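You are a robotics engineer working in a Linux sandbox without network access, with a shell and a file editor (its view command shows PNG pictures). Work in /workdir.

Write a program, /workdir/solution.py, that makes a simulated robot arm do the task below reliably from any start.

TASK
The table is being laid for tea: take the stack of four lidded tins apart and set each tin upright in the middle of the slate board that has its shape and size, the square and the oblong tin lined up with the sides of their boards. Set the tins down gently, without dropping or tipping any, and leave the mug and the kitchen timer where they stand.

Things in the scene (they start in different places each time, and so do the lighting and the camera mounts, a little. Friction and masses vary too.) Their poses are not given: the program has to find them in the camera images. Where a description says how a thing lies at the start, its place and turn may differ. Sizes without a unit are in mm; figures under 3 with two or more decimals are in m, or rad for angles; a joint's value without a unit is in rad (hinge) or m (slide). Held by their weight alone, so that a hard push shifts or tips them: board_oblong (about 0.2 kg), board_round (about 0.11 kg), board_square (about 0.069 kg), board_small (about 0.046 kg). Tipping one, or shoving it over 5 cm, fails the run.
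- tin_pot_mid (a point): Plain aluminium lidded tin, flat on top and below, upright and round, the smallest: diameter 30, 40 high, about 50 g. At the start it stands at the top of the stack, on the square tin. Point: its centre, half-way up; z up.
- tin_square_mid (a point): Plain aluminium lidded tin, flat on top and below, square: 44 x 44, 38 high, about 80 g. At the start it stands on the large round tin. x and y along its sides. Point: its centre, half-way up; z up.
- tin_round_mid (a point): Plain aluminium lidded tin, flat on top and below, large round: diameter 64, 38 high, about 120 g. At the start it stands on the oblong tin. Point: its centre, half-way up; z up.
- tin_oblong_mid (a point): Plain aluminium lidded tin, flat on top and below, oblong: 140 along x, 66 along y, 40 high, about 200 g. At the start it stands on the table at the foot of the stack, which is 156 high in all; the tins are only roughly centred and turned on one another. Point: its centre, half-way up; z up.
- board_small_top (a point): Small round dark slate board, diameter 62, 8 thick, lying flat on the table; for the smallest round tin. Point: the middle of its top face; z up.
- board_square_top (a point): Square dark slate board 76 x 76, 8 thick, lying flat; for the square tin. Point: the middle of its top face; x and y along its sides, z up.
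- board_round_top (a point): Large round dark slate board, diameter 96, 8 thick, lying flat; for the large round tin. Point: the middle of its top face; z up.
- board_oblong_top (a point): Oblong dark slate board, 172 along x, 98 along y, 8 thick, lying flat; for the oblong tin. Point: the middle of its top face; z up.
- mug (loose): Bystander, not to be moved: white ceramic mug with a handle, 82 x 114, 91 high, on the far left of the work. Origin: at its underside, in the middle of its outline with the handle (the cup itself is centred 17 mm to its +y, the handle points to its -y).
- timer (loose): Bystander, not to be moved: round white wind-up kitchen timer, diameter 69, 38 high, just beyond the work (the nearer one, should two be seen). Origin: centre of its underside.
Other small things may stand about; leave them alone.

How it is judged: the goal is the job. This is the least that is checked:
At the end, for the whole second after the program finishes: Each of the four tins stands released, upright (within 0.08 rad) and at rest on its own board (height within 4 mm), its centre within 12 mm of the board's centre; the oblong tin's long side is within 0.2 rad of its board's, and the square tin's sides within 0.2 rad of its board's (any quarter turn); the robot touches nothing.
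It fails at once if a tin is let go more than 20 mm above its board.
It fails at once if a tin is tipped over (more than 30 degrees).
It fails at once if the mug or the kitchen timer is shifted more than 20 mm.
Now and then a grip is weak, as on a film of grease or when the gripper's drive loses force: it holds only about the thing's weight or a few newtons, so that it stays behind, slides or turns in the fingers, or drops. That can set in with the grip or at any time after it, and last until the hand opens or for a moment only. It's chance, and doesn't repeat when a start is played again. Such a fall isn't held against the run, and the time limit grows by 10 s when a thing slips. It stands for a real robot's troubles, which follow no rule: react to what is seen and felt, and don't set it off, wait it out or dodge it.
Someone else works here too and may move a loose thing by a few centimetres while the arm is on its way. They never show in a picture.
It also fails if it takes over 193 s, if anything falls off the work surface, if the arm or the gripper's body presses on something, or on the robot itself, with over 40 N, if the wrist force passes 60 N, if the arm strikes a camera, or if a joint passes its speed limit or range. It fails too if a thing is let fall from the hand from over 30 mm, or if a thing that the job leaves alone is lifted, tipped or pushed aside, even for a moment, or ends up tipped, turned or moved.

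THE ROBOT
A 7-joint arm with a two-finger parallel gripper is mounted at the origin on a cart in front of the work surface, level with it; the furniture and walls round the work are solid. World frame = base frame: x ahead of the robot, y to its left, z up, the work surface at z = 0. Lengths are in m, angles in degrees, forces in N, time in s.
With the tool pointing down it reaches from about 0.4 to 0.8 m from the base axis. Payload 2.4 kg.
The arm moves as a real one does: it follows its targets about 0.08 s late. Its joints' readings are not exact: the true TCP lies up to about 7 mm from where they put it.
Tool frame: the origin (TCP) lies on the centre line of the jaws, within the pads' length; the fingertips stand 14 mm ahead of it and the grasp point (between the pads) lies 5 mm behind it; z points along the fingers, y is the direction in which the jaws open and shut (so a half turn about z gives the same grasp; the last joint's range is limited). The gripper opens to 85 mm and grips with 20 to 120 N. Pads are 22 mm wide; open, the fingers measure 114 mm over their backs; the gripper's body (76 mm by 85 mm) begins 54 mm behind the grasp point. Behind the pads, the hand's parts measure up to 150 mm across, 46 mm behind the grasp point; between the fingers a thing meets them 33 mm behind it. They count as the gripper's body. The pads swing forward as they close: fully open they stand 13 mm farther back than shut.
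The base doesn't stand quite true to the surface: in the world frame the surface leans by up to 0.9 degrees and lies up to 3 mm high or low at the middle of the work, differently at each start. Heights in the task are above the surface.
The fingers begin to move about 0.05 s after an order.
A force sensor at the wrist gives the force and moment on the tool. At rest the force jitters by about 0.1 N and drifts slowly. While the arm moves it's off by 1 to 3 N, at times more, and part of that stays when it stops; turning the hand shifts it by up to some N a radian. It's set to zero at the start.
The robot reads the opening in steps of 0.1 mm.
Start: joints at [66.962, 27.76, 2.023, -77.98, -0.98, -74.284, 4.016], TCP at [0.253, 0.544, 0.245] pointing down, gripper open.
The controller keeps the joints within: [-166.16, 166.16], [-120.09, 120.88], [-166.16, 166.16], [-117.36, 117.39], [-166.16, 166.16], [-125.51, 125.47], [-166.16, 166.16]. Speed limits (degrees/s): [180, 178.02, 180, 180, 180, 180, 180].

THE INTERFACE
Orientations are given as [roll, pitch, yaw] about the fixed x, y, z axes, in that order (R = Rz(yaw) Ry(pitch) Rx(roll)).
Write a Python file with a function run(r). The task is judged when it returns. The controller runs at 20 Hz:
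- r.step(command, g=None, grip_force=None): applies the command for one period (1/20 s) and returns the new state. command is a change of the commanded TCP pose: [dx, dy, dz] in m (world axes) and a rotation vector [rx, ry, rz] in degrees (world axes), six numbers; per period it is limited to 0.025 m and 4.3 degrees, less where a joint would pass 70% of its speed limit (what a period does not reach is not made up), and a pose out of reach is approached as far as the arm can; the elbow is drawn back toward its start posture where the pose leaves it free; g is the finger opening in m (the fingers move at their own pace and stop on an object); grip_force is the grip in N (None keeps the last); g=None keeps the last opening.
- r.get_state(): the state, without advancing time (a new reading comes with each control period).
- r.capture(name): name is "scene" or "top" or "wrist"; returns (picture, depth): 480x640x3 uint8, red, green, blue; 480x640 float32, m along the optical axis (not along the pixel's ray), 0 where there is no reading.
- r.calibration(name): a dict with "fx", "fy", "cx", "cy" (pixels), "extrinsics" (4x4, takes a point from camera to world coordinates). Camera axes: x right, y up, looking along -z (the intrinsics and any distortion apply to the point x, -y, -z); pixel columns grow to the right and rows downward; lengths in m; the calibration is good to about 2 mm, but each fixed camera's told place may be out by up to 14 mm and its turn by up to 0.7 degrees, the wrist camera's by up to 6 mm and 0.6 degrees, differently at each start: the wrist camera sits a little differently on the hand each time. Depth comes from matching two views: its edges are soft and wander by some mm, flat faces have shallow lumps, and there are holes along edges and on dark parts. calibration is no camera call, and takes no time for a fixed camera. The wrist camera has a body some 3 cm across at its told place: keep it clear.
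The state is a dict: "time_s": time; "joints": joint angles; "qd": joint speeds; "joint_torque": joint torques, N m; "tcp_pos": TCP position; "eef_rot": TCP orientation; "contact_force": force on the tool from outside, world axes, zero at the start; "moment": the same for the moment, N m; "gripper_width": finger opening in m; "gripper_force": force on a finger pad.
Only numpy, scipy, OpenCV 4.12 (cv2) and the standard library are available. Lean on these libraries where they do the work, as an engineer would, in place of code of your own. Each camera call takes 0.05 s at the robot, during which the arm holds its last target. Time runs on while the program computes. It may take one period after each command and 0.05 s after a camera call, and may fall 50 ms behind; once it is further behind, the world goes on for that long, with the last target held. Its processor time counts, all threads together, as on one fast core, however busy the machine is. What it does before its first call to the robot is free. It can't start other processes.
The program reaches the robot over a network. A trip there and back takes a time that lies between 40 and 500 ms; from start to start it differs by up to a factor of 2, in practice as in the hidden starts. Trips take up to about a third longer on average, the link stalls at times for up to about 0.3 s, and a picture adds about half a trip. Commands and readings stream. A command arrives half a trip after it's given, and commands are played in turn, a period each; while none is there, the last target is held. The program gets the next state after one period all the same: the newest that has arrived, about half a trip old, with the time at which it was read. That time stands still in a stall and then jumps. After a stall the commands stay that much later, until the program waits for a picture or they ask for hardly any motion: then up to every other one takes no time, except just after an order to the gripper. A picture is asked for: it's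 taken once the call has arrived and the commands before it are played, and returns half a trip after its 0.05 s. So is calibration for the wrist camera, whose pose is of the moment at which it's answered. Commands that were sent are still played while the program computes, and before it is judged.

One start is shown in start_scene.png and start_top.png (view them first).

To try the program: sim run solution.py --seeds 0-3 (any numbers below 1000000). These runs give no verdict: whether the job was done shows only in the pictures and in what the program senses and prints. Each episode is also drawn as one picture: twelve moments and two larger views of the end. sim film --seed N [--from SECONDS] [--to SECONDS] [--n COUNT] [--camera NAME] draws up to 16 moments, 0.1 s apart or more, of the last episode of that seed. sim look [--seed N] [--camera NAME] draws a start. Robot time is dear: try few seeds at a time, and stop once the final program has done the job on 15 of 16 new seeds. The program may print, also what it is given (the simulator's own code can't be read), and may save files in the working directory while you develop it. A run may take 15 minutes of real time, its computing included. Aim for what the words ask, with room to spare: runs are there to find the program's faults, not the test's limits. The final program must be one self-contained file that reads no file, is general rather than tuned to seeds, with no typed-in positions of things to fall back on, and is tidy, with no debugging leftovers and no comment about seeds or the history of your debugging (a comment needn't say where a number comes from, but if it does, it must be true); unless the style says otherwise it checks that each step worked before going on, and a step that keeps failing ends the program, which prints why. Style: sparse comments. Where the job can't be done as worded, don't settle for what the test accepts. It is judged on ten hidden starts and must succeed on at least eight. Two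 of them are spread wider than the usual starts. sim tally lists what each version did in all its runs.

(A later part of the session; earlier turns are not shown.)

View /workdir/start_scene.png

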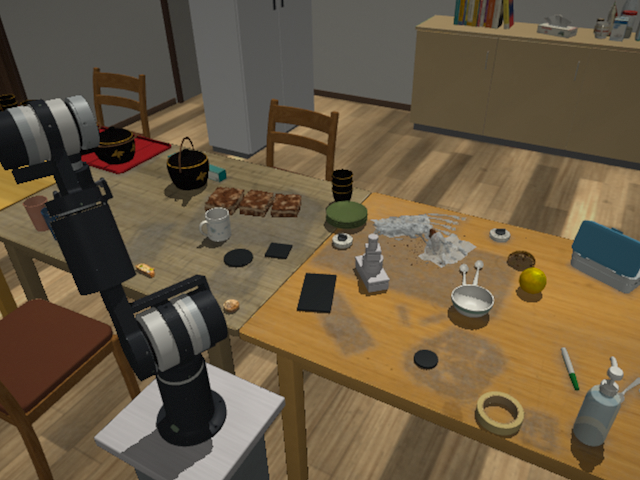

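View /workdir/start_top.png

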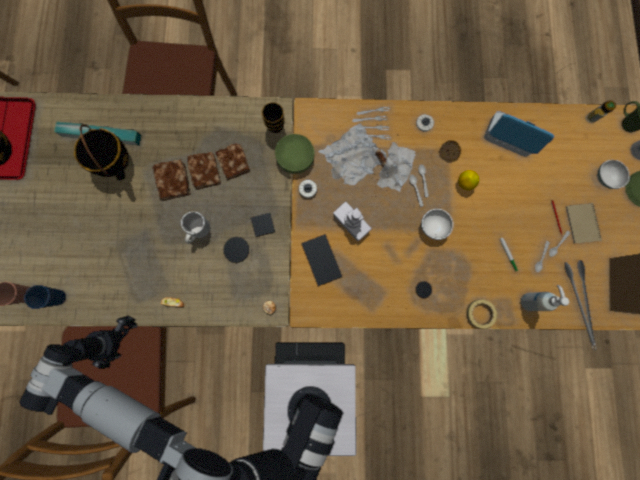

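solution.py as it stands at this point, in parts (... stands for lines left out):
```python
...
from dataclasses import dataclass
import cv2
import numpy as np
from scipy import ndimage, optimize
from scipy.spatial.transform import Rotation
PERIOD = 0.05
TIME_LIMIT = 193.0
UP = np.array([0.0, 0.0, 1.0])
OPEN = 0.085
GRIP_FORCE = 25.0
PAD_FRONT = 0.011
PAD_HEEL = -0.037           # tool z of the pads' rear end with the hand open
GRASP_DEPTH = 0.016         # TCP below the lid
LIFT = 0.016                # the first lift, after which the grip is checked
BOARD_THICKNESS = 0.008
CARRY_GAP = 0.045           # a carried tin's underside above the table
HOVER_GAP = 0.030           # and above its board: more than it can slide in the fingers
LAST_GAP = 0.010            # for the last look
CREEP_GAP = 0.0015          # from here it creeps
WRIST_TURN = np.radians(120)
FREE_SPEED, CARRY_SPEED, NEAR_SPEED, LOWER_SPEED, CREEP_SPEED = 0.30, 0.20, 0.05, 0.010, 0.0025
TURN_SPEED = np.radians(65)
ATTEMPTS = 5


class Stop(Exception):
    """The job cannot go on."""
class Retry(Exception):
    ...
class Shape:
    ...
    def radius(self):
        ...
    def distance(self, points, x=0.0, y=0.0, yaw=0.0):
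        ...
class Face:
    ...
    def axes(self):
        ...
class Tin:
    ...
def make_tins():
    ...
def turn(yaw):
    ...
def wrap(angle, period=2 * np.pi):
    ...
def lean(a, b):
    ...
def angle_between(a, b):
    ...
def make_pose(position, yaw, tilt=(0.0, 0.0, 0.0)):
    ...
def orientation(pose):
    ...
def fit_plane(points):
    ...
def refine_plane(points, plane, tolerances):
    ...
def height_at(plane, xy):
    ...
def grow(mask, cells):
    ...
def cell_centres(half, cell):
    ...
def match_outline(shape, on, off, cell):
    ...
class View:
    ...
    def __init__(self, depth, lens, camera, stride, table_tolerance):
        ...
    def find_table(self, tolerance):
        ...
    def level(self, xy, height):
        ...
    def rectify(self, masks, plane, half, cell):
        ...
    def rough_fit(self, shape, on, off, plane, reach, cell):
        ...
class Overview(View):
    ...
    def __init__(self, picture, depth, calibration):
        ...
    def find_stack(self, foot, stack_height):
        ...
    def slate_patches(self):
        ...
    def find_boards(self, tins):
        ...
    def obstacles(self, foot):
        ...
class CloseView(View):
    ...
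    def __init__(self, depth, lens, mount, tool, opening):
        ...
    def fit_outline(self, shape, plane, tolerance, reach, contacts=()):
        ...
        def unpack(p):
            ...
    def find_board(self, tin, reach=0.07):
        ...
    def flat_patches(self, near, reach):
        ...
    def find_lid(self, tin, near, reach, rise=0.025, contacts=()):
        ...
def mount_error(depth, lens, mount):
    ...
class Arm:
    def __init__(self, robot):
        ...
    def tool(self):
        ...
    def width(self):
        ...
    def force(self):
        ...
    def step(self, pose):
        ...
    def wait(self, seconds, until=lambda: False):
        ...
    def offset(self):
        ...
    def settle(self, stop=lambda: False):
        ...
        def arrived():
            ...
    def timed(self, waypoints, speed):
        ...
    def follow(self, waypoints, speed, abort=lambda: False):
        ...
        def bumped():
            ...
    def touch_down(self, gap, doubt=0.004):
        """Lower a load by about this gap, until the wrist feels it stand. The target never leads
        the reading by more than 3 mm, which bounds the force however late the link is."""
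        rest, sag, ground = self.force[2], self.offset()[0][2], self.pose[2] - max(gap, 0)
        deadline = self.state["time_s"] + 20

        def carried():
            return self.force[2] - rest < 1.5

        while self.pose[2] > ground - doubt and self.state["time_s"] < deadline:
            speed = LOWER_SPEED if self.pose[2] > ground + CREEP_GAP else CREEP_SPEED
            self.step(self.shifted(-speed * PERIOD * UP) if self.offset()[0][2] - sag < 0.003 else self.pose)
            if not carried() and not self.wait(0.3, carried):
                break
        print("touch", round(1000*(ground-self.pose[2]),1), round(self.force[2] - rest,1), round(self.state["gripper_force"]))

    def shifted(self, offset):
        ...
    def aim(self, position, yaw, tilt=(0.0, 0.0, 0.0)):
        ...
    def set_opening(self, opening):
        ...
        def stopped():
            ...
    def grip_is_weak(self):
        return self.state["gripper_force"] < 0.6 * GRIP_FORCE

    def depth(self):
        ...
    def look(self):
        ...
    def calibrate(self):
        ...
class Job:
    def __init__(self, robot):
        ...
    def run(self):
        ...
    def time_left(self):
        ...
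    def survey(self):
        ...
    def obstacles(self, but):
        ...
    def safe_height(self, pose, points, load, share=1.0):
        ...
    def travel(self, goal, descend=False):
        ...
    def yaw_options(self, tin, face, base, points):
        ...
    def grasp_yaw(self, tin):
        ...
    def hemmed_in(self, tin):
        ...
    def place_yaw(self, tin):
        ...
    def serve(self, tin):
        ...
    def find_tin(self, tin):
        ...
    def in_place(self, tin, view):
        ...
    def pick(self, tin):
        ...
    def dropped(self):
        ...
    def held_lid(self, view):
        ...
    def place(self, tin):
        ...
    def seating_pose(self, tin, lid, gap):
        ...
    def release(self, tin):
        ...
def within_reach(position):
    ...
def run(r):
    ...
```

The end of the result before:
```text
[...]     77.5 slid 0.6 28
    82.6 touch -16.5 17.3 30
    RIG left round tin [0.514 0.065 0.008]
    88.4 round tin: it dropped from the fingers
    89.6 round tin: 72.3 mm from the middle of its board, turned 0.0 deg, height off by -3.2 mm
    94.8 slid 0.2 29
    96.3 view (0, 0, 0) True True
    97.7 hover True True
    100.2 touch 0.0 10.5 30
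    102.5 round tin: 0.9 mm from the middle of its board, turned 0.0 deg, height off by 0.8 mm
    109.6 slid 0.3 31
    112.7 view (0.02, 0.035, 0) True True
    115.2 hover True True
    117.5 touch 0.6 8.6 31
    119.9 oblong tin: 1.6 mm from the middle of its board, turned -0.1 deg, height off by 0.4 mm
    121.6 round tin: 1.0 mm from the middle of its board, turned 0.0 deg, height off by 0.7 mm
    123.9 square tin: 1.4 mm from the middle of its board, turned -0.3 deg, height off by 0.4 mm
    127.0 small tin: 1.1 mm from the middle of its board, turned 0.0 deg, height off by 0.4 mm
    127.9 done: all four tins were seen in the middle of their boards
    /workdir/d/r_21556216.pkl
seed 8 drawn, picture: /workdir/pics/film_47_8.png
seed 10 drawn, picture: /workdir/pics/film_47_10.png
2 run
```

```bash
cd /workdir; python3 - <<'E'
import re
s=open('solution.py').read()
def R(a,b):
    global s
    assert a in s,a
    s=s.replace(a,b)
s=re.sub(r'\n +print\("(touch|slid|view|hover)".*','',s)
R("0.05, 0.010, 0.0025","0.05, 0.008, 0.002")
R("by more than 3 mm","by much over 2 mm")
R("- sag < 0.003","- sag < 0.002")
R("0.6 * GRIP_FORCE","0.85 * GRIP_FORCE")
open('solution.py','w').write(s)
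E
sed -n '/^# Motion/,$p' solution.py
```

```text
# Motion

class Arm:
    def __init__(self, robot):
        self.robot = robot
        self.state = robot.get_state()
        self.pose = make_pose(self.state["tcp_pos"], np.radians(self.state["eef_rot"][2]))
        self.opening = OPEN
        self.lens = robot.calibration("wrist")
        self.mount = np.linalg.inv(self.tool) @ self.lens["extrinsics"]

    @property
    def tool(self):
        frame = np.eye(4)
        frame[:3, :3] = Rotation.from_euler("xyz", self.state["eef_rot"], degrees=True).as_matrix()
        frame[:3, 3] = self.state["tcp_pos"]
        return frame

    @property
    def width(self):
        return self.state["gripper_width"]

    @property
    def force(self):
        return np.array(self.state["contact_force"])

    def step(self, pose):
        spin = (orientation(pose) * orientation(self.pose).inv()).as_rotvec(degrees=True)
        self.state = self.robot.step(np.r_[pose[:3] - self.pose[:3], spin], self.opening, GRIP_FORCE)
        self.pose = pose.copy()

    def wait(self, seconds, until=lambda: False):
        """Hold still for at most this long on the robot's clock; says whether the condition came true."""
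        end = self.state["time_s"] + seconds
        while self.state["time_s"] < end:
            self.step(self.pose)
            if until():
                return True
        return False

    def offset(self):
        """How far the arm reads from its target: a position and a rotation vector."""
        actual = Rotation.from_matrix(self.tool[:3, :3])
        return self.tool[:3, 3] - self.pose[:3], (actual * orientation(self.pose).inv()).as_rotvec()

    def settle(self, stop=lambda: False):
        """Wait for rest at the target. If it is not reached, take on the pose the arm has."""
        trail = {}

        def arrived():
            shift, spin = self.offset()
            trail[self.state["time_s"]] = np.r_[shift, 0.1 * spin]
            recent = np.array(list(trail.values())[-3:])
            return (len(recent) == 3 and np.ptp(recent, axis=0).max() < 0.0004
                    and np.linalg.norm(shift) < 0.003 and np.linalg.norm(spin) < 0.01)

        if self.wait(1.5, lambda: stop() or arrived()):
            return True
        actual = Rotation.from_matrix(self.tool[:3, :3])
        tilt = lean(-UP, actual.apply(UP))
        yaw = (tilt.inv() * actual).as_euler("xyz")[2]
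        self.pose = make_pose(self.tool[:3, 3], self.pose[3] + wrap(yaw - self.pose[3]), tilt.as_rotvec())
        return False

    def timed(self, waypoints, speed):
        """One pose per period through the waypoints, with corners and ends smoothed."""
        path = np.vstack([self.pose, waypoints])
        legs = np.diff(path, axis=0)
        times = np.r_[0, np.cumsum(np.maximum(np.linalg.norm(legs[:, :3], axis=1) / speed,
                                              np.linalg.norm(legs[:, 3:], axis=1) / TURN_SPEED) + 1e-9)]
        ramp = 7 if speed > NEAR_SPEED else 5
        clock = np.arange(np.ceil(times[-1] / PERIOD) + ramp) * PERIOD
        poses = np.column_stack([np.interp(clock, times, column) for column in path.T])
        return ndimage.uniform_filter1d(poses, ramp, axis=0, mode="nearest", origin=ramp // 2)

    def follow(self, waypoints, speed, abort=lambda: False):
        """Move through the waypoints and come to rest. False if it was aborted, or if the hand
        met something and backed away."""
        limit = max(12.0, np.linalg.norm(self.force) + 8)

        def bumped():
            return np.linalg.norm(self.force) > limit

        for _ in range(2):
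            poses = self.timed(waypoints, speed)
            for count, pose in enumerate(poses):
                self.step(pose)
                if abort() or bumped():
                    break
                if np.linalg.norm(poses[:, :3] - self.state["tcp_pos"], axis=1).min() > 0.03:
                    raise Stop("the arm left its path")
            reached = self.settle(bumped)
            if bumped():
                print("the hand met something and backs away")
                for pose in poses[count::-1][:20]:
                    self.step(pose)
                self.settle()
                return False
            if reached or abort():
                return not abort()
            waypoints, speed = poses[-1], NEAR_SPEED    # make up for what the joints' limits took off
        raise Stop(f"the arm does not reach {poses[-1, :3].round(3)}")

    def touch_down(self, gap, doubt=0.004):
        """Lower a load by about this gap, until the wrist feels it stand. The target never leads
        the reading by much over 2 mm, which bounds the force however late the link is."""
        rest, sag, ground = self.force[2], self.offset()[0][2], self.pose[2] - max(gap, 0)
        deadline = self.state["time_s"] + 20

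        def carried():
            return self.force[2] - rest < 1.5

        while self.pose[2] > ground - doubt and self.state["time_s"] < deadline:
            speed = LOWER_SPEED if self.pose[2] > ground + CREEP_GAP else CREEP_SPEED
            self.step(self.shifted(-speed * PERIOD * UP) if self.offset()[0][2] - sag < 0.002 else self.pose)
            if not carried() and not self.wait(0.3, carried):
                break

    def shifted(self, offset):
        return self.pose + np.r_[offset, np.zeros(4)]

    def aim(self, position, yaw, tilt=(0.0, 0.0, 0.0)):
        """The target at which the arm will read this position, given its present sag."""
        return make_pose(position - self.offset()[0], yaw, tilt)

    def set_opening(self, opening):
        """Move the fingers and wait until they have stopped."""
        self.opening, start, widths = opening, self.width, {}

        def stopped():
            now = self.state["time_s"]
            widths[now] = self.width
            earlier = [w for t, w in widths.items() if t < now - 0.14]
            moved = abs(self.width - start) > 0.002 or abs(self.width - opening) < 0.002
            return moved and earlier and abs(self.width - earlier[-1]) < 0.0003

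        self.wait(2.5, stopped)

    def grip_is_weak(self):
        return self.state["gripper_force"] < 0.85 * GRIP_FORCE

    def depth(self):
        depth = self.robot.capture("wrist")[1]
        self.state = self.robot.get_state()
        return depth

    def look(self):
        return CloseView(self.depth(), self.lens, self.mount, self.tool, self.width)

    def calibrate(self):
        for _ in range(3):
            error = mount_error(self.depth(), self.lens, self.mount)
            if error is not None and np.linalg.norm(error) < 0.012:
                self.mount[:3, 3] -= error
                return
        raise Stop("the wrist camera does not see the pads where they should be")


# The job

class Job:
    def __init__(self, robot):
        self.robot = robot
        self.arm = Arm(robot)
        self.tins = make_tins()
        self.clutter = None
        self.held = None

    def run(self):
        self.arm.calibrate()
        self.survey()
        waiting = list(self.tins)
        while waiting:
            # A tin that slipped down beside the stack has to wait until there is room for the hand.
            served = next((tin for tin in waiting if self.serve(tin)), None)
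            if not served:
                raise Stop(f"there is no room for the hand round the {waiting[0].name}")
            waiting.remove(served)
        for tin in reversed(self.tins[:-1]):
            if self.time_left() > 8 and not self.serve(tin):
                raise Stop(f"the {tin.name} has shifted and there is no room to grasp it")
        self.arm.follow(self.arm.shifted(0.04 * UP), FREE_SPEED)

    def time_left(self):
        return TIME_LIMIT - self.arm.state["time_s"]

    def survey(self):
        """Find the layout from above, and register it to the arm on the top of the stack."""
        view = Overview(*self.robot.capture("top"), self.robot.calibration("top"))
        top, foot = self.tins[0], self.tins[-1]
        heights = np.cumsum([tin.height for tin in self.tins[::-1]])[::-1]
        foot.lid, peak = view.find_stack(foot, heights[0])
        view.find_boards(self.tins)
        self.clutter = view.obstacles(foot)
        for tin, height in zip(self.tins, heights):
            tin.lid = Face(np.r_[foot.lid.centre[:2], height], UP, foot.lid.yaw)
        self.travel(make_pose(top.lid.centre + 0.07 * UP, self.grasp_yaw(top)))
        close = self.arm.look()
        lid = close.find_lid(top, top.lid.centre, 0.08)
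        if lid and np.linalg.norm(lid.centre[:2] - peak.centre[:2]) < 0.035:
            shift = np.r_[(lid.centre - peak.centre)[:2], 0]
            self.clutter += shift
            for tin in self.tins:
                tin.board.centre += shift
        for tin, height in zip(self.tins, heights):
            tin.lid.centre = close.level((lid or peak).centre, height).centre
            tin.board.centre[2] = tin.lid.centre[2] - height + BOARD_THICKNESS

    # Keeping clear

    def obstacles(self, but):
        """The clutter and the other tins as rows of x, y, top and the berth to give them."""
        clouds = [np.c_[self.clutter, np.full(len(self.clutter), 0.035)]]
        for tin in self.tins:
            if tin is not but:
                grid = cell_centres(10, 0.008).reshape(-1, 2)
                grid = grid[tin.shape.distance(grid, yaw=tin.lid.yaw) < 0.005]
                clouds.append(np.c_[grid, np.zeros((len(grid), 2))] + np.r_[tin.lid.centre, 0.014])
        return np.vstack(clouds)

    def safe_height(self, pose, points, load, share=1.0):
        """The lowest TCP height at which the hand and its load pass over these obstacles,
        given a share of their berth."""
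        jaw = (load.shape.width if load else OPEN) / 2
        # Middle in x, half sizes in x and y, underside above the TCP: fingers, links, body, camera.
        boxes = [(0, 0.014, jaw + 0.016, -0.014), (0, 0.02, 0.075, 0.025), (0, 0.045, 0.045, 0.055),
                 (self.arm.mount[0, 3], 0.025, 0.035, -self.arm.mount[2, 3] - 0.025)]
        if load:
            boxes.append((0, load.shape.length / 2, jaw, GRASP_DEPTH - load.height))
        x, y = ((points[:, :2] - pose[:2]) @ turn(pose[3])[:2, :2]).T
        margin = share * points[:, 3]
        return max(np.max(points[(np.abs(x - mid) < dx + margin) & (np.abs(y) < dy + margin), 2], initial=0) - under
                   for mid, dx, dy, under in boxes)

    def travel(self, goal, descend=False):
        """Go to a pose over whatever is in the way; unless told to descend, stay as high over it
        as is clear. A tin is carried low and watched."""
        arm, load = self.arm, self.held
        count = int(np.linalg.norm(goal[:2] - arm.pose[:2]) / 0.005 + abs(goal[3] - arm.pose[3]) / 0.15) + 2
        path = np.linspace(arm.pose, goal, count)
        radius = np.linalg.norm(path[:, :2], axis=1)
        roomy = np.minimum(np.linspace(radius[0], radius[-1], count), 0.46)    # the elbow is cramped nearer in
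        path[:, :2] *= np.maximum(roomy / radius, 1)[:, None]
        points = self.obstacles(load)
        clear = np.array([self.safe_height(pose, points, load) for pose in path]) + 0.015
        if not descend:
            goal = np.r_[goal[:2], max(goal[2], clear[-1] - 0.005), goal[3:]]
        along = np.linalg.norm(path[:, :2] - path[0, :2], axis=1)
        if load:
            clear[along > 0.12] += 0.015    # room for a tin that slides in the fingers
            cruise = CARRY_GAP + load.height - GRASP_DEPTH if along[-1] > 0.12 else 0.0
            path[:, 2] = np.maximum(cruise, np.maximum(arm.pose[2] - 3 * along, goal[2] - 3 * (along[-1] - along)))
        path[:, 2] = np.maximum(path[:, 2], np.max(clear - 3 * np.abs(along - along[:, None]), axis=1))
        if load:
            arm.follow(np.vstack([path, goal]), CARRY_SPEED, self.dropped)
        else:
            arm.follow(np.vstack([path, goal]), FREE_SPEED)

    def yaw_options(self, tin, face, base, points):
        """The hand yaws that line up with a face, each with a cost for crowding and for wrist twist."""
        azimuth = np.arctan2(face.centre[1], face.centre[0])
        step = tin.shape.period or np.radians(15)
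        yaws = azimuth + wrap(base - azimuth, step) + step * np.arange(-12, 13)
        yaws = yaws[np.abs(yaws - azimuth) < WRIST_TURN]
        z = face.centre[2] + (tin.height if face is tin.board else 0) - GRASP_DEPTH
        crowding = [sum(self.safe_height(make_pose(face.centre, yaw), points, None, share) > z
                        for share in (0.0, 0.35, 0.7, 1.1)) for yaw in yaws]
        return yaws, 3 * np.array(crowding) + 0.3 * (yaws - azimuth) ** 2

    def grasp_yaw(self, tin):
        points = self.obstacles(tin)
        grasps, grasp_cost = self.yaw_options(tin, tin.lid, tin.lid.yaw, points)
        places, place_cost = self.yaw_options(tin, tin.board, tin.board.yaw, points)
        onward = np.min(place_cost + 0.5 * np.abs(places - grasps[:, None]), axis=1)
        return grasps[np.argmin(grasp_cost + onward + 0.5 * np.abs(grasps - self.arm.pose[3]))]

    def hemmed_in(self, tin):
        """Whether another tin stands on this one, or where the hand would have to be."""
        others = self.obstacles(tin)[len(self.clutter):]
        over = tin.shape.distance(others[:, :2], *tin.lid.centre[:2], tin.lid.yaw) < -0.008
        grasp = make_pose(tin.lid.centre, self.grasp_yaw(tin))
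        return (np.any(over & (others[:, 2] > tin.lid.centre[2] + 0.02))
                or self.safe_height(grasp, others, None, 0.0) > tin.lid.centre[2] - GRASP_DEPTH + 0.003)

    def place_yaw(self, tin):
        yaws, cost = self.yaw_options(tin, tin.board, tin.board.yaw, self.obstacles(tin))
        return yaws[np.argmin(cost + 0.5 * np.abs(yaws - self.arm.pose[3]))]

    # One tin

    def serve(self, tin):
        """Look at the tin and move it, until it is seen standing in the middle of its board.
        False if it is hemmed in."""
        reason = ""
        for attempt in range(ATTEMPTS + 1):
            view = self.find_tin(tin)
            if self.in_place(tin, view):
                return True
            if self.hemmed_in(tin):
                return False
            if attempt == ATTEMPTS:
                break
            if self.time_left() < 15:
                raise Stop(f"no time is left to move the {tin.name}")
            try:
                self.pick(tin)
                self.place(tin)
                reason = "it does not stand in the middle of its board"
            except Retry as failure:
                reason = str(failure)
                print(f"{tin.name}: {reason}")
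        raise Stop(f"the {tin.name} failed {ATTEMPTS} times: {reason}")

    def find_tin(self, tin):
        """Look from above where the tin was last, then from higher up all round that place."""
        arm, near = self.arm, tin.lid.centre
        above = np.linalg.norm(near[:2] - arm.pose[:2]) < 0.03
        yaw = arm.pose[3] if above else self.grasp_yaw(tin)
        spots = [(near + 0.07 * UP, 0.07, 0.03)]
        for dx, dy in ((0, 0), (0, 0.16), (0, -0.16), (0.14, 0), (-0.14, 0)):
            spots.append((within_reach(np.r_[near[:2] + (dx, dy), 0.24]), 0.22, 0.2))
        for position, reach, rise in spots:
            if np.linalg.norm(position - arm.pose[:3]) > 0.02 or yaw != arm.pose[3]:
                self.travel(make_pose(position, yaw))
            view = arm.look()
            lid = view.find_lid(tin, np.r_[position[:2], near[2]], reach, rise)
            if lid:
                tin.lid = lid
                return view
        raise Stop(f"the {tin.name} is nowhere to be seen standing upright")

    def in_place(self, tin, view):
        if np.linalg.norm(tin.lid.centre[:2] - tin.board.centre[:2]) > 0.08:
            return False
        tin.board = view.find_board(tin) or tin.board
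        x, y, z = (tin.lid.centre - tin.board.centre) @ tin.board.axes
        twist = wrap(tin.lid.yaw - tin.board.yaw, tin.shape.period)
        print(f"{tin.name}: {1000 * np.hypot(x, y):.1f} mm from the middle of its board, "
              f"turned {np.degrees(twist):.1f} deg, height off by {1000 * (z - tin.height):.1f} mm")
        return (np.hypot(x, y) < 0.006 and abs(twist) < 0.08 and abs(z - tin.height) < 0.003
                and angle_between(tin.lid.normal, tin.board.normal) < 0.06)

    def pick(self, tin):
        arm = self.arm
        yaw = self.grasp_yaw(tin)
        for _ in range(4):
            tilt = lean(UP, tin.lid.normal).as_rotvec()
            self.travel(arm.aim(tin.lid.centre + 0.018 * tin.lid.normal, yaw, tilt), descend=True)
            lid = arm.look().find_lid(tin, tin.lid.centre, 0.06)
            if not lid:
                raise Retry("it is no longer under the hand")
            moved, tin.lid = np.linalg.norm(lid.centre - tin.lid.centre), lid
            twist = wrap(lid.yaw - yaw, tin.shape.period)
            yaw += twist
            if moved < 0.008 and abs(twist) < 0.1:
                break
        else:
            raise Retry("it does not keep still")
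        path = [arm.aim(lid.centre + depth * lid.normal, yaw, tilt) for depth in (0.012, -GRASP_DEPTH)]
        if not arm.follow(path, NEAR_SPEED):
            arm.follow(arm.shifted(0.05 * UP), NEAR_SPEED)
            raise Retry("the fingers met something on the way down")
        arm.set_opening(0.0)
        if abs(arm.width - tin.shape.width) > 0.004 or arm.grip_is_weak():
            felt = f"{1000 * arm.width:.0f} mm with {arm.state['gripper_force']:.0f} N"
            self.release(tin)
            raise Retry(f"the fingers closed to {felt}")
        self.held = tin
        seat = (lid.centre - arm.tool[:3, 3]) @ arm.tool[:3, :3]
        arm.follow(arm.shifted(LIFT * UP), NEAR_SPEED, self.dropped)
        raised = self.held_lid(arm.look())
        slid = np.linalg.norm((raised.centre - arm.tool[:3, 3]) @ arm.tool[:3, :3] - seat) if raised else np.inf
        if slid > 0.004 or arm.grip_is_weak():
            if raised:
                arm.touch_down(raised.centre[2] - lid.centre[2])
            else:
                arm.touch_down(LIFT)
            self.release(tin)
            raise Retry("the grip did not hold as it was lifted")

    def dropped(self):
        return self.arm.width < self.held.shape.width - 0.006

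    def held_lid(self, view):
        """The lid of the tin in the hand, or None if it is not there. A dropped tin ends the attempt."""
        tin, arm = self.held, self.arm
        if self.dropped():
            self.held = None
            tin.lid = Face(np.r_[arm.pose[:2], tin.board.centre[2] + tin.height], UP, arm.pose[3])
            arm.follow(arm.shifted(0.05 * UP), NEAR_SPEED)
            arm.set_opening(OPEN)
            raise Retry("it dropped from the fingers")
        middle = arm.tool[:3, 3] - GRASP_DEPTH * arm.tool[:3, 2]
        flat = PAD_FRONT if tin.shape.period else 0.0
        pads = middle + np.array([(x, y * tin.shape.width, 0) for x in (-flat, flat)
                                  for y in (-0.5, 0.5)]) @ arm.tool[:3, :3].T
        return view.find_lid(tin, middle, 0.04, 0.035, pads)

    def place(self, tin):
        arm = self.arm
        yaw = self.place_yaw(tin)
        hover = (HOVER_GAP + tin.height - GRASP_DEPTH) * UP
        # The tin hides part of its board, a long one nearly all of it, so viewpoints are tried in turn.
        first = (0.02, 0.035, 0) if tin.shape.length > 0.1 else (0, 0, 0)
        for offset in (first, (-0.04, 0, 0.02), (0.04, -0.07, 0.03), (0, 0.09, 0.08), (0, -0.09, 0.08)):
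            self.travel(make_pose(within_reach(tin.board.centre + hover + turn(yaw) @ offset), yaw))
            view = arm.look()
            lid, board = self.held_lid(view), view.find_board(tin)
            if lid and board:
                break
        else:
            raise Stop(f"the {tin.name} and its board cannot be seen together")
        for _ in range(3):
            tin.board = board
            goal = self.seating_pose(tin, lid, LAST_GAP)
            over = np.r_[goal[:2], max(goal[2], min(arm.pose[2], goal[2] + HOVER_GAP)), goal[3:]]
            if np.linalg.norm(goal[:2] - arm.pose[:2]) > 0.06:
                self.travel(over)
            arm.follow([over, goal], NEAR_SPEED, self.dropped)
            view = arm.look()
            lid, board = self.held_lid(view), view.find_board(tin)
            board = board or tin.board
            if not lid:
                arm.touch_down(LAST_GAP)
                self.release(tin)
                raise Retry("its lid went out of sight in the hand")
            if np.linalg.norm(lid.centre[:2] - board.centre[:2]) < 0.008:
                break
        tin.board = board
        gap = (lid.centre - board.centre) @ board.normal - tin.height
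        arm.follow(self.seating_pose(tin, lid, gap), NEAR_SPEED)
        arm.touch_down(gap)
        self.release(tin)

    def seating_pose(self, tin, lid, gap):
        """The hand pose that holds the tin, as it now sits in the hand, square over its board."""
        arm, board = self.arm, tin.board
        twist = wrap(board.yaw - lid.yaw, tin.shape.period)
        spin = Rotation.from_rotvec(twist * board.normal) * lean(lid.normal, board.normal)
        position = board.centre + (tin.height + gap) * board.normal + spin.apply(arm.tool[:3, 3] - lid.centre)
        tilt = spin * Rotation.from_rotvec(arm.pose[4:]) * Rotation.from_rotvec(-twist * UP)
        return arm.aim(position, arm.pose[3] + twist, tilt.as_rotvec())

    def release(self, tin):
        arm = self.arm
        self.held = None
        tin.lid = Face(arm.tool[:3, 3] + GRASP_DEPTH * UP, UP, arm.pose[3])
        arm.set_opening(min(OPEN, tin.shape.width + 0.02))
        if arm.width < tin.shape.width + 0.008:
            raise Stop("the hand does not open")
        arm.follow(arm.shifted((0.07 + GRASP_DEPTH) * UP), CARRY_SPEED)
        arm.set_opening(OPEN)


def within_reach(position):
    radius = np.linalg.norm(position[:2])
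    return np.r_[position[:2] * np.clip(radius, 0.37, 0.8) / radius, position[2]]


def run(r):
    try:
        Job(r).run()
        print("done: all four tins were seen in the middle of their boards")
    except Stop as failure:
        print(f"stopped: {failure}")
```

```bash
cd /workdir; python3 - <<'E'
s=open('solution.py').read()
a="Face(np.r_[arm.pose[:2], tin.board.centre[2] + tin.height], UP, arm.pose[3])"
assert a in s
s=s.replace(a,"Face(arm.pose[:3] - 0.02 * UP, UP, arm.pose[3])")
open('solution.py','w').write(s)
E
sim run solution.py --seeds 200-203
```

```text
seed 200: ran (77.57 s, 1.52 s of it while the program computed)
  peaks (forces smoothed over 0.04 s; joint_speed as a share of its limit): {'wrist_N': 13.28, 'joint_speed': 0.33}
  printed:
    small tin: 0.5 mm from the middle of its board, turned 0.0 deg, height off by 0.3 mm
    square tin: 0.1 mm from the middle of its board, turned 0.9 deg, height off by 0.4 mm
    round tin: 0.4 mm from the middle of its board, turned 0.0 deg, height off by 0.3 mm
    oblong tin: 1.8 mm from the middle of its board, turned 0.0 deg, height off by 0.3 mm
    round tin: 0.6 mm from the middle of its board, turned 0.0 deg, height off by 0.3 mm
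    square tin: 0.9 mm from the middle of its board, turned 0.5 deg, height off by 0.5 mm
    small tin: 0.9 mm from the middle of its board, turned 0.0 deg, height off by 0.3 mm
    done: all four tins were seen in the middle of their boards
seed 201: ran (77.44 s, 1.17 s of it while the program computed)
  peaks (forces smoothed over 0.04 s; joint_speed as a share of its limit): {'wrist_N': 7.01, 'joint_speed': 0.32}
  printed:
    small tin: 1.0 mm from the middle of its board, turned 0.0 deg, height off by 0.6 mm
    square tin: 0.7 mm from the middle of its board, turned 0.0 deg, height off by 0.7 mm
    round tin: 0.5 mm from the middle of its board, turned 0.0 deg, height off by 0.6 mm
    oblong tin: 0.7 mm from the middle of its board, turned -0.2 deg, height off by 0.6 mm
    round tin: 0.5 mm from the middle of its board, turned 0.0 deg, height off by 0.6 mm
    square tin: 0.9 mm from the middle of its board, turned 0.6 deg, height off by 0.6 mm
    small tin: 1.7 mm from the middle of its board, turned 0.0 deg, height off by 0.6 mm
    done: all four tins were seen in the middle of their boards
seed 202: ran (74.01 s, 1.16 s of it while the program computed)
  peaks (forces smoothed over 0.04 s; joint_speed as a share of its limit): {'wrist_N': 10.66, 'joint_speed': 0.32}
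  printed:
    small tin: 1.0 mm from the middle of its board, turned 0.0 deg, height off by 0.7 mm
    square tin: 1.5 mm from the middle of its board, turned -0.7 deg, height off by 0.7 mm
    round tin: 0.7 mm from the middle of its board, turned 0.0 deg, height off by 0.7 mm
    oblong tin: 1.4 mm from the middle of its board, turned -0.2 deg, height off by 0.6 mm
    round tin: 0.6 mm from the middle of its board, turned 0.0 deg, height off by 0.7 mm
    square tin: 1.4 mm from the middle of its board, turned -1.1 deg, height off by 0.7 mm
    small tin: 0.8 mm from the middle of its board, turned 0.0 deg, height off by 0.7 mm
    done: all four tins were seen in the middle of their boards
seed 203: ran (90.34 s, 1.88 s of it while the program computed)
  peaks (forces smoothed over 0.04 s; joint_speed as a share of its limit): {'wrist_N': 7.41, 'joint_speed': 0.35}; upsets: ['board_oblong was moved 23 mm at 49.3 s']
  printed:
    small tin: 0.6 mm from the middle of its board, turned 0.0 deg, height off by 0.5 mm
    square tin: 0.6 mm from the middle of its board, turned 0.2 deg, height off by 0.5 mm
    round tin: 0.4 mm from the middle of its board, turned 0.0 deg, height off by 0.5 mm
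    oblong tin: 0.9 mm from the middle of its board, turned -0.1 deg, height off by 0.5 mm
    round tin: 0.6 mm from the middle of its board, turned 0.0 deg, height off by 0.5 mm
    square tin: 0.2 mm from the middle of its board, turned 0.9 deg, height off by 0.5 mm
    small tin: 0.4 mm from the middle of its board, turned 0.0 deg, height off by 0.5 mm
    done: all four tins were seen in the middle of their boards
seed 200 drawn, picture: /workdir/pics/film_51_200.png
seed 201 drawn, picture: /workdir/pics/film_51_201.png
seed 202 drawn, picture: /workdir/pics/film_51_202.png
seed 203 drawn, picture: /workdir/pics/film_51_203.png
4 run
```

View /workdir/pics/film_51_203.png

```bash
cd /workdir; sim run solution.py --seeds 204-209 | grep -v drawn | sed 's/ from the middle of its board//; s/(forces.*limit)//'
```

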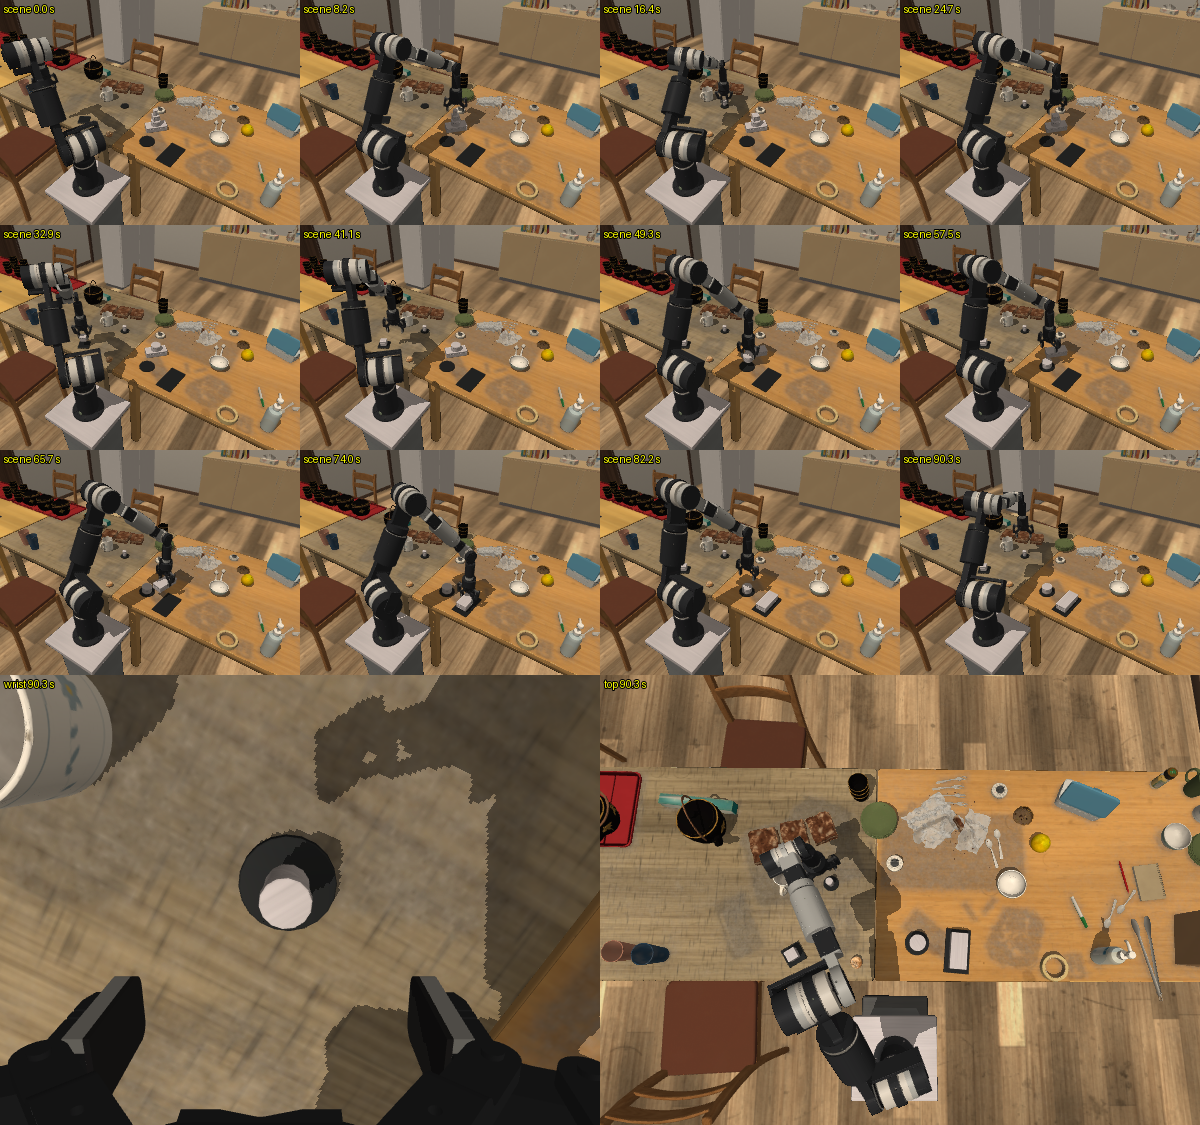

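```text
seed 204: ran (86.32 s, 1.3 s of it while the program computed)
  peaks : {'wrist_N': 8.38, 'joint_speed': 0.33}
  printed:
    small tin: 0.6 mm, turned 0.0 deg, height off by 0.3 mm
    square tin: 0.5 mm, turned 0.6 deg, height off by 0.4 mm
    round tin: 1.0 mm, turned 0.0 deg, height off by 0.2 mm
    oblong tin: 1.5 mm, turned -0.4 deg, height off by 0.4 mm
    round tin: 1.0 mm, turned 0.0 deg, height off by 0.2 mm
    square tin: 0.3 mm, turned 0.1 deg, height off by 0.4 mm
    small tin: 0.9 mm, turned 0.0 deg, height off by 0.4 mm
    done: all four tins were seen in the middle of their boards
seed 205: ran (83.92 s, 1.41 s of it while the program computed)
  peaks : {'wrist_N': 9.83, 'joint_speed': 0.44}; upsets: ['board_oblong was moved 21 mm at 63.5 s']
  printed:
    small tin: 0.9 mm, turned 0.0 deg, height off by 0.7 mm
    square tin: 0.7 mm, turned 0.4 deg, height off by 0.4 mm
    round tin: 0.3 mm, turned 0.0 deg, height off by 0.4 mm
    oblong tin: 1.3 mm, turned 0.4 deg, height off by 0.5 mm
    round tin: 0.4 mm, turned 0.0 deg, height off by 0.5 mm
    square tin: 0.4 mm, turned 0.5 deg, height off by 0.4 mm
    small tin: 1.7 mm, turned 0.0 deg, height off by 0.7 mm
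    done: all four tins were seen in the middle of their boards
seed 206: ran (82.73 s, 1.63 s of it while the program computed)
  peaks : {'wrist_N': 6.0, 'joint_speed': 0.43}; upsets: ['board_oblong was moved 22 mm at 59.8 s']
  printed:
    small tin: 0.6 mm, turned 0.0 deg, height off by 0.1 mm
    square tin: 0.3 mm, turned -0.6 deg, height off by 0.5 mm
    round tin: 0.4 mm, turned 0.0 deg, height off by 0.5 mm
    oblong tin: 1.3 mm, turned 0.5 deg, height off by 0.5 mm
    round tin: 0.2 mm, turned 0.0 deg, height off by 0.5 mm
    square tin: 0.2 mm, turned 0.1 deg, height off by 0.5 mm
    small tin: 0.4 mm, turned 0.0 deg, height off by 0.1 mm
    done: all four tins were seen in the middle of their boards
seed 207: ran (80.02 s, 1.2 s of it while the program computed)
  peaks : {'wrist_N': 7.24, 'joint_speed': 0.31}; upsets: ['board_oblong was moved 16 mm at 9.1 s']
  printed:
    small tin: 0.7 mm, turned 0.0 deg, height off by 0.7 mm
    square tin: 0.6 mm, turned 1.5 deg, height off by 0.6 mm
    round tin: 0.9 mm, turned 0.0 deg, height off by 0.7 mm
    oblong tin: 1.4 mm, turned 0.0 deg, height off by 1.0 mm
    round tin: 0.8 mm, turned 0.0 deg, height off by 0.7 mm
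    square tin: 1.0 mm, turned 0.7 deg, height off by 0.7 mm
    small tin: 0.8 mm, turned 0.0 deg, height off by 0.6 mm
    done: all four tins were seen in the middle of their boards
seed 208: ran (82.04 s, 1.32 s of it while the program computed)
  peaks : {'wrist_N': 6.01, 'joint_speed': 0.37}
  printed:
    small tin: 0.7 mm, turned 0.0 deg, height off by 0.7 mm
    square tin: 1.0 mm, turned -1.0 deg, height off by 0.6 mm
    round tin: 0.8 mm, turned 0.0 deg, height off by 0.6 mm
    oblong tin: 1.2 mm, turned 0.1 deg, height off by 0.6 mm
    round tin: 0.6 mm, turned 0.0 deg, height off by 0.6 mm
    square tin: 1.2 mm, turned -0.8 deg, height off by 0.6 mm
    small tin: 0.8 mm, turned 0.0 deg, height off by 0.8 mm
    done: all four tins were seen in the middle of their boards
seed 209: ran (85.73 s, 1.35 s of it while the program computed)
  peaks : {'wrist_N': 6.23, 'joint_speed': 0.27}
  printed:
    small tin: 0.7 mm, turned 0.0 deg, height off by 0.3 mm
    square tin: 0.6 mm, turned 0.0 deg, height off by 0.4 mm
    round tin: 0.6 mm, turned 0.0 deg, height off by 0.4 mm
    oblong tin: 2.5 mm, turned 0.2 deg, height off by 0.3 mm
    round tin: 0.8 mm, turned 0.0 deg, height off by 0.3 mm
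    square tin: 1.1 mm, turned -0.3 deg, height off by 0.3 mm
    small tin: 1.1 mm, turned 0.0 deg, height off by 0.3 mm
    done: all four tins were seen in the middle of their boards
6 run
```

```bash
cd /workdir; sim run solution.py --seeds 210-215 | sed 's/ from the middle of its board//; s/(forces.*limit)//'; sim tally | tail -12; python3 - <<'E'
import cv2,glob,numpy as np
ims=[]
for s in range(200,216):
    f=sorted(glob.glob(f'pics/film_*_{s}.png'))[-1]; i=cv2.imread(f)[800:1000,720:1080]; i=cv2.resize(i,None,fx=1.35,fy=1.35,interpolation=cv2.INTER_CUBIC); cv2.putText(i,str(s),(3,18),0,.6,(0,255,255),2); ims.append(i)
cv2.imwrite('a.png',np.vstack([np.hstack(ims[i:i+4]) for i in range(0,16,4)]))
E
```

View /workdir/a.png

```text
seed 210: ran (98.72 s, 1.55 s of it while the program computed)
  peaks : {'wrist_N': 8.3, 'joint_speed': 0.29}; upsets: ['board_oblong was moved 23 mm at 58.6 s']
  printed:
    small tin: 0.2 mm, turned 0.0 deg, height off by 0.6 mm
    square tin: the grip did not hold as it was lifted
    square tin: 1.3 mm, turned 0.4 deg, height off by 0.6 mm
    round tin: 1.1 mm, turned 0.0 deg, height off by 0.6 mm
    oblong tin: 1.7 mm, turned 0.3 deg, height off by -0.0 mm
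    round tin: 1.4 mm, turned 0.0 deg, height off by 0.6 mm
    square tin: 1.4 mm, turned 0.0 deg, height off by 0.6 mm
    small tin: 0.4 mm, turned 0.0 deg, height off by 0.6 mm
    done: all four tins were seen in the middle of their boards
seed 211: ran (77.88 s, 1.27 s of it while the program computed)
  peaks : {'wrist_N': 6.77, 'joint_speed': 0.3}; upsets: ['board_oblong was moved 22 mm at 60.4 s']
  printed:
    small tin: 1.0 mm, turned 0.0 deg, height off by 0.5 mm
    square tin: 0.7 mm, turned 0.2 deg, height off by 0.8 mm
    round tin: 0.8 mm, turned 0.0 deg, height off by 0.4 mm
    oblong tin: 0.8 mm, turned 0.1 deg, height off by 0.5 mm
    round tin: 0.5 mm, turned 0.0 deg, height off by 0.4 mm
    square tin: 0.6 mm, turned 0.6 deg, height off by 0.8 mm
    small tin: 1.0 mm, turned 0.0 deg, height off by 0.5 mm
    done: all four tins were seen in the middle of their boards
seed 212: ran (89.02 s, 1.13 s of it while the program computed)
  peaks : {'wrist_N': 8.27, 'joint_speed': 0.37}
  printed:
    small tin: 0.6 mm, turned 0.0 deg, height off by 0.5 mm
    square tin: 0.7 mm, turned 0.3 deg, height off by 0.3 mm
    round tin: the grip did not hold as it was lifted
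    round tin: 0.5 mm, turned 0.0 deg, height off by 0.4 mm
    oblong tin: 1.0 mm, turned 0.0 deg, height off by 0.4 mm
    round tin: 0.7 mm, turned 0.0 deg, height off by 0.4 mm
    square tin: 0.9 mm, turned 0.2 deg, height off by 0.3 mm
    small tin: 0.5 mm, turned 0.0 deg, height off by 0.6 mm
    done: all four tins were seen in the middle of their boards
seed 213: ran (86.93 s, 1.21 s of it while the program computed)
  peaks : {'wrist_N': 9.85, 'joint_speed': 0.35}
  printed:
    small tin: 0.1 mm, turned 0.0 deg, height off by 0.9 mm
    square tin: 0.5 mm, turned -0.1 deg, height off by 0.5 mm
    round tin: 0.9 mm, turned 0.0 deg, height off by 0.5 mm
    oblong tin: 1.1 mm, turned 0.1 deg, height off by 0.3 mm
    round tin: 1.3 mm, turned 0.0 deg, height off by 0.5 mm
    square tin: 1.1 mm, turned 0.5 deg, height off by 0.5 mm
    small tin: 0.7 mm, turned 0.0 deg, height off by 0.9 mm
    done: all four tins were seen in the middle of their boards
seed 214: ran (89.58 s, 1.03 s of it while the program computed)
  peaks : {'wrist_N': 9.81, 'joint_speed': 0.24}; upsets: ['board_oblong was moved 24 mm at 8.1 s']
  printed:
    small tin: 0.8 mm, turned 0.0 deg, height off by 0.8 mm
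    square tin: 0.3 mm, turned -0.0 deg, height off by 0.2 mm
    round tin: 0.3 mm, turned 0.0 deg, height off by 0.5 mm
    oblong tin: 1.9 mm, turned 0.3 deg, height off by 0.4 mm
    round tin: 0.4 mm, turned 0.0 deg, height off by 0.5 mm
    square tin: 0.6 mm, turned -0.2 deg, height off by 0.3 mm
    small tin: 0.7 mm, turned 0.0 deg, height off by 0.7 mm
    done: all four tins were seen in the middle of their boards
seed 215: ran (94.27 s, 1.76 s of it while the program computed)
  peaks : {'wrist_N': 8.5, 'joint_speed': 0.35}; upsets: ['board_oblong was moved 25 mm at 46.6 s']
  printed:
    small tin: 1.3 mm, turned 0.0 deg, height off by 0.7 mm
    square tin: 1.0 mm, turned 0.8 deg, height off by 0.5 mm
    round tin: 0.2 mm, turned 0.0 deg, height off by 0.5 mm
    oblong tin: 1.7 mm, turned -0.1 deg, height off by 0.5 mm
    round tin: 0.6 mm, turned 0.0 deg, height off by 0.5 mm
    square tin: 1.1 mm, turned 0.4 deg, height off by 0.5 mm
    small tin: 1.2 mm, turned 0.0 deg, height off by 0.8 mm
    done: all four tins were seen in the middle of their boards
seed 210 drawn, picture: /workdir/pics/film_63_210.png
seed 211 drawn, picture: /workdir/pics/film_63_211.png
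seed 212 drawn, picture: /workdir/pics/film_63_212.png
seed 213 drawn, picture: /workdir/pics/film_63_213.png
seed 214 drawn, picture: /workdir/pics/film_63_214.png
seed 215 drawn, picture: /workdir/pics/film_63_215.png
6 run
version 1, probe.py: 2 runs, on seeds 0-1; peak wrist force 0 N, highest fall 0 mm, largest shift of a thing to be left alone 0 mm
version 2, probe.py: 2 runs, on seeds 2-3; peak wrist force 3 N, highest fall 0 mm, largest shift of a thing to be left alone 0 mm
version 3, dev.py: 7 runs, on seeds 0-2; peak wrist force 69 N, highest fall 6 mm, largest shift of a thing to be left alone 0 mm
version 4, probe2.py: 1 runs, on seeds 0; peak wrist force 1 N, highest fall 0 mm, largest shift of a thing to be left alone 0 mm
version 5, probe2.py: 1 runs, on seeds 0; peak wrist force 1 N, highest fall 0 mm, largest shift of a thing to be left alone 0 mm
version 6, dev.py: 8 runs, on seeds 2-9; peak wrist force 60 N, highest fall 0 mm, largest shift of a thing to be left alone 0 mm
version 7, probe3.py: 24 runs, on seeds 100-123; peak wrist force 0 N, highest fall 0 mm, largest shift of a thing to be left alone 0 mm
version 8, inj.py: 2 runs, on seeds 8,10; peak wrist force 44 N, highest fall 0 mm, largest shift of a thing to be left alone 0 mm
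version 9, solution.py as it stands: 16 runs, on seeds 200-215; peak wrist force 13 N, highest fall 0 mm, largest shift of a thing to be left alone 0 mm
```

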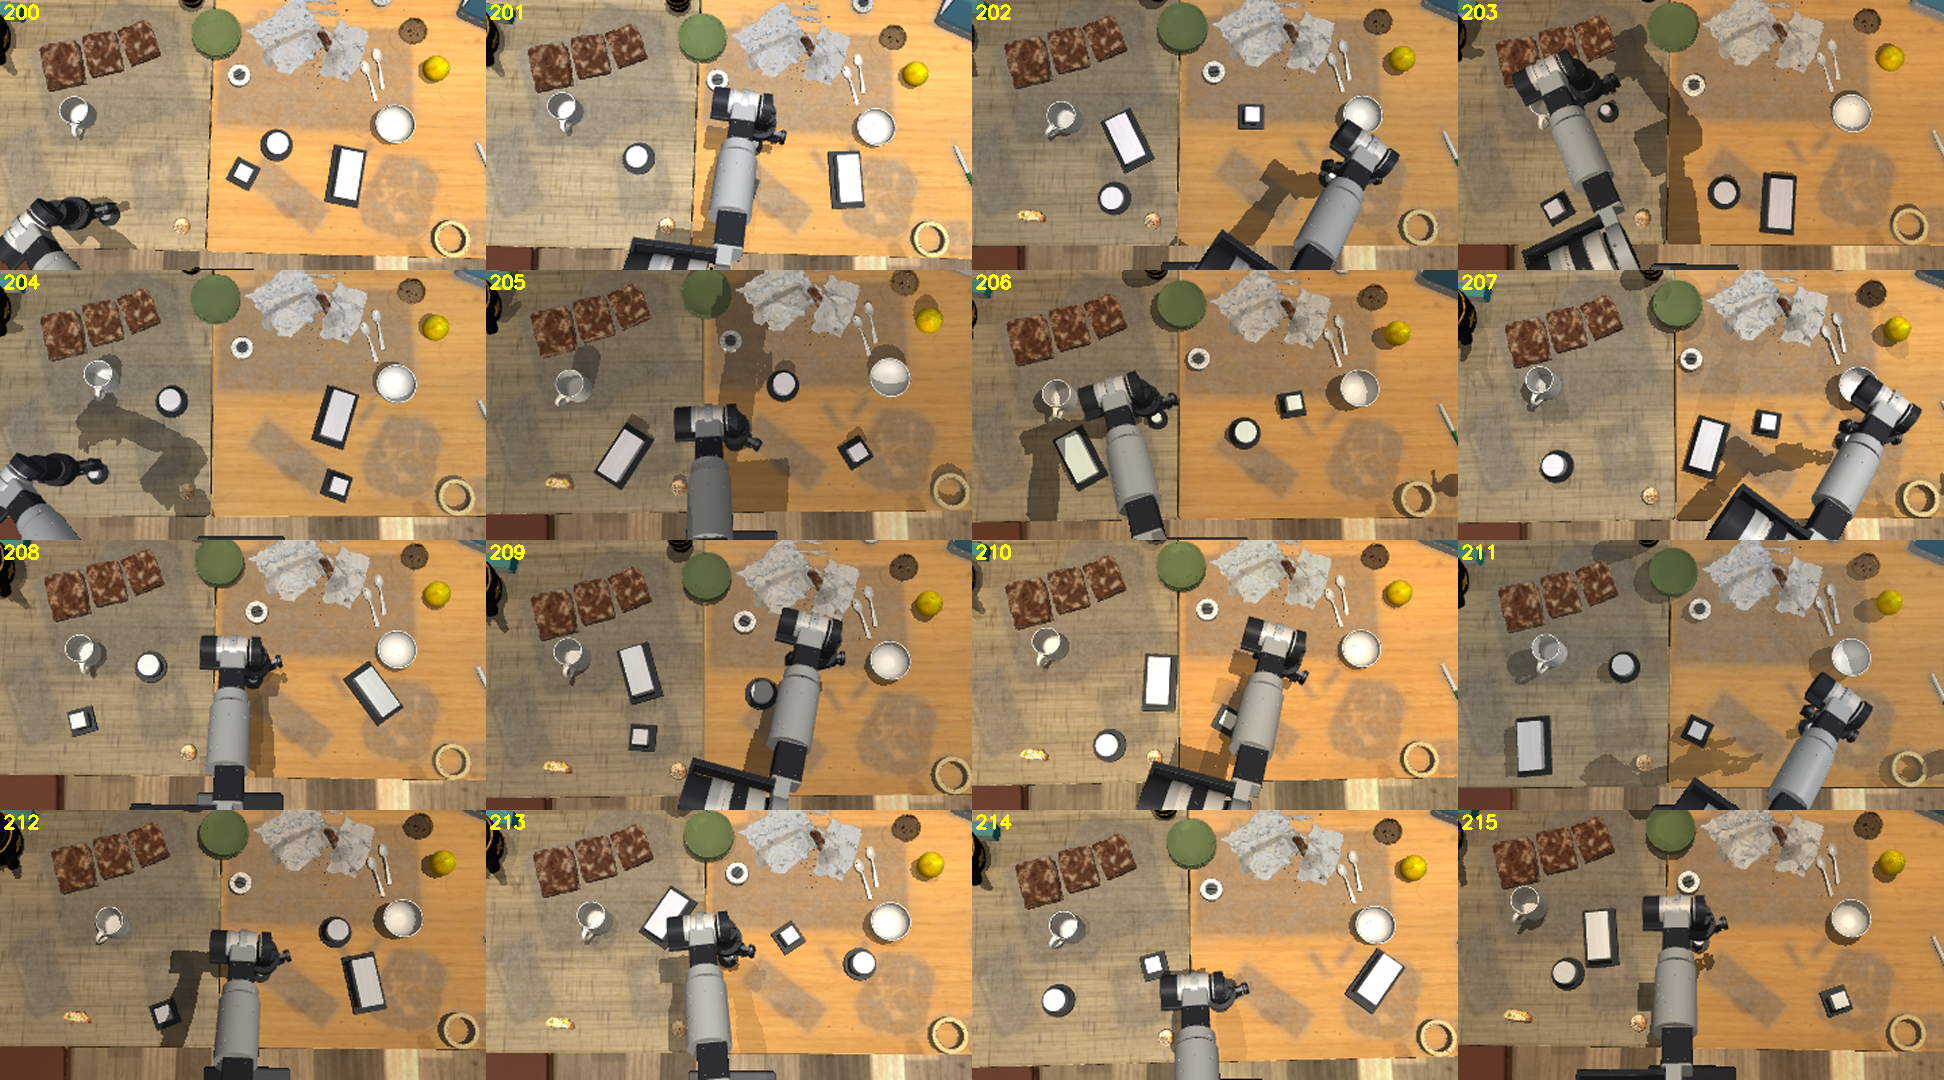

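```bash
cd /workdir; grep -n "print(\|open(\|^import\|^from\|[sS]eed" solution.py; wc -l solution.py; rm -rf d a.png b.png t*.py v.py an.py ed.py rp.py probe*.py inj.py dev.py __pycache__; ls
```

```text
6:from dataclasses import dataclass
8:import cv2
9:import numpy as np
10:from scipy import ndimage, optimize
11:from scipy.spatial.transform import Rotation
474:                print("the hand met something and backs away")
691:                print(f"{tin.name}: {reason}")
718:        print(f"{tin.name}: {1000 * np.hypot(x, y):.1f} mm from the middle of its board, "
843:        print("done: all four tins were seen in the middle of their boards")
845:        print(f"stopped: {failure}")
845 solution.py
pics
solution.py
start_scene.png
start_top.png
```

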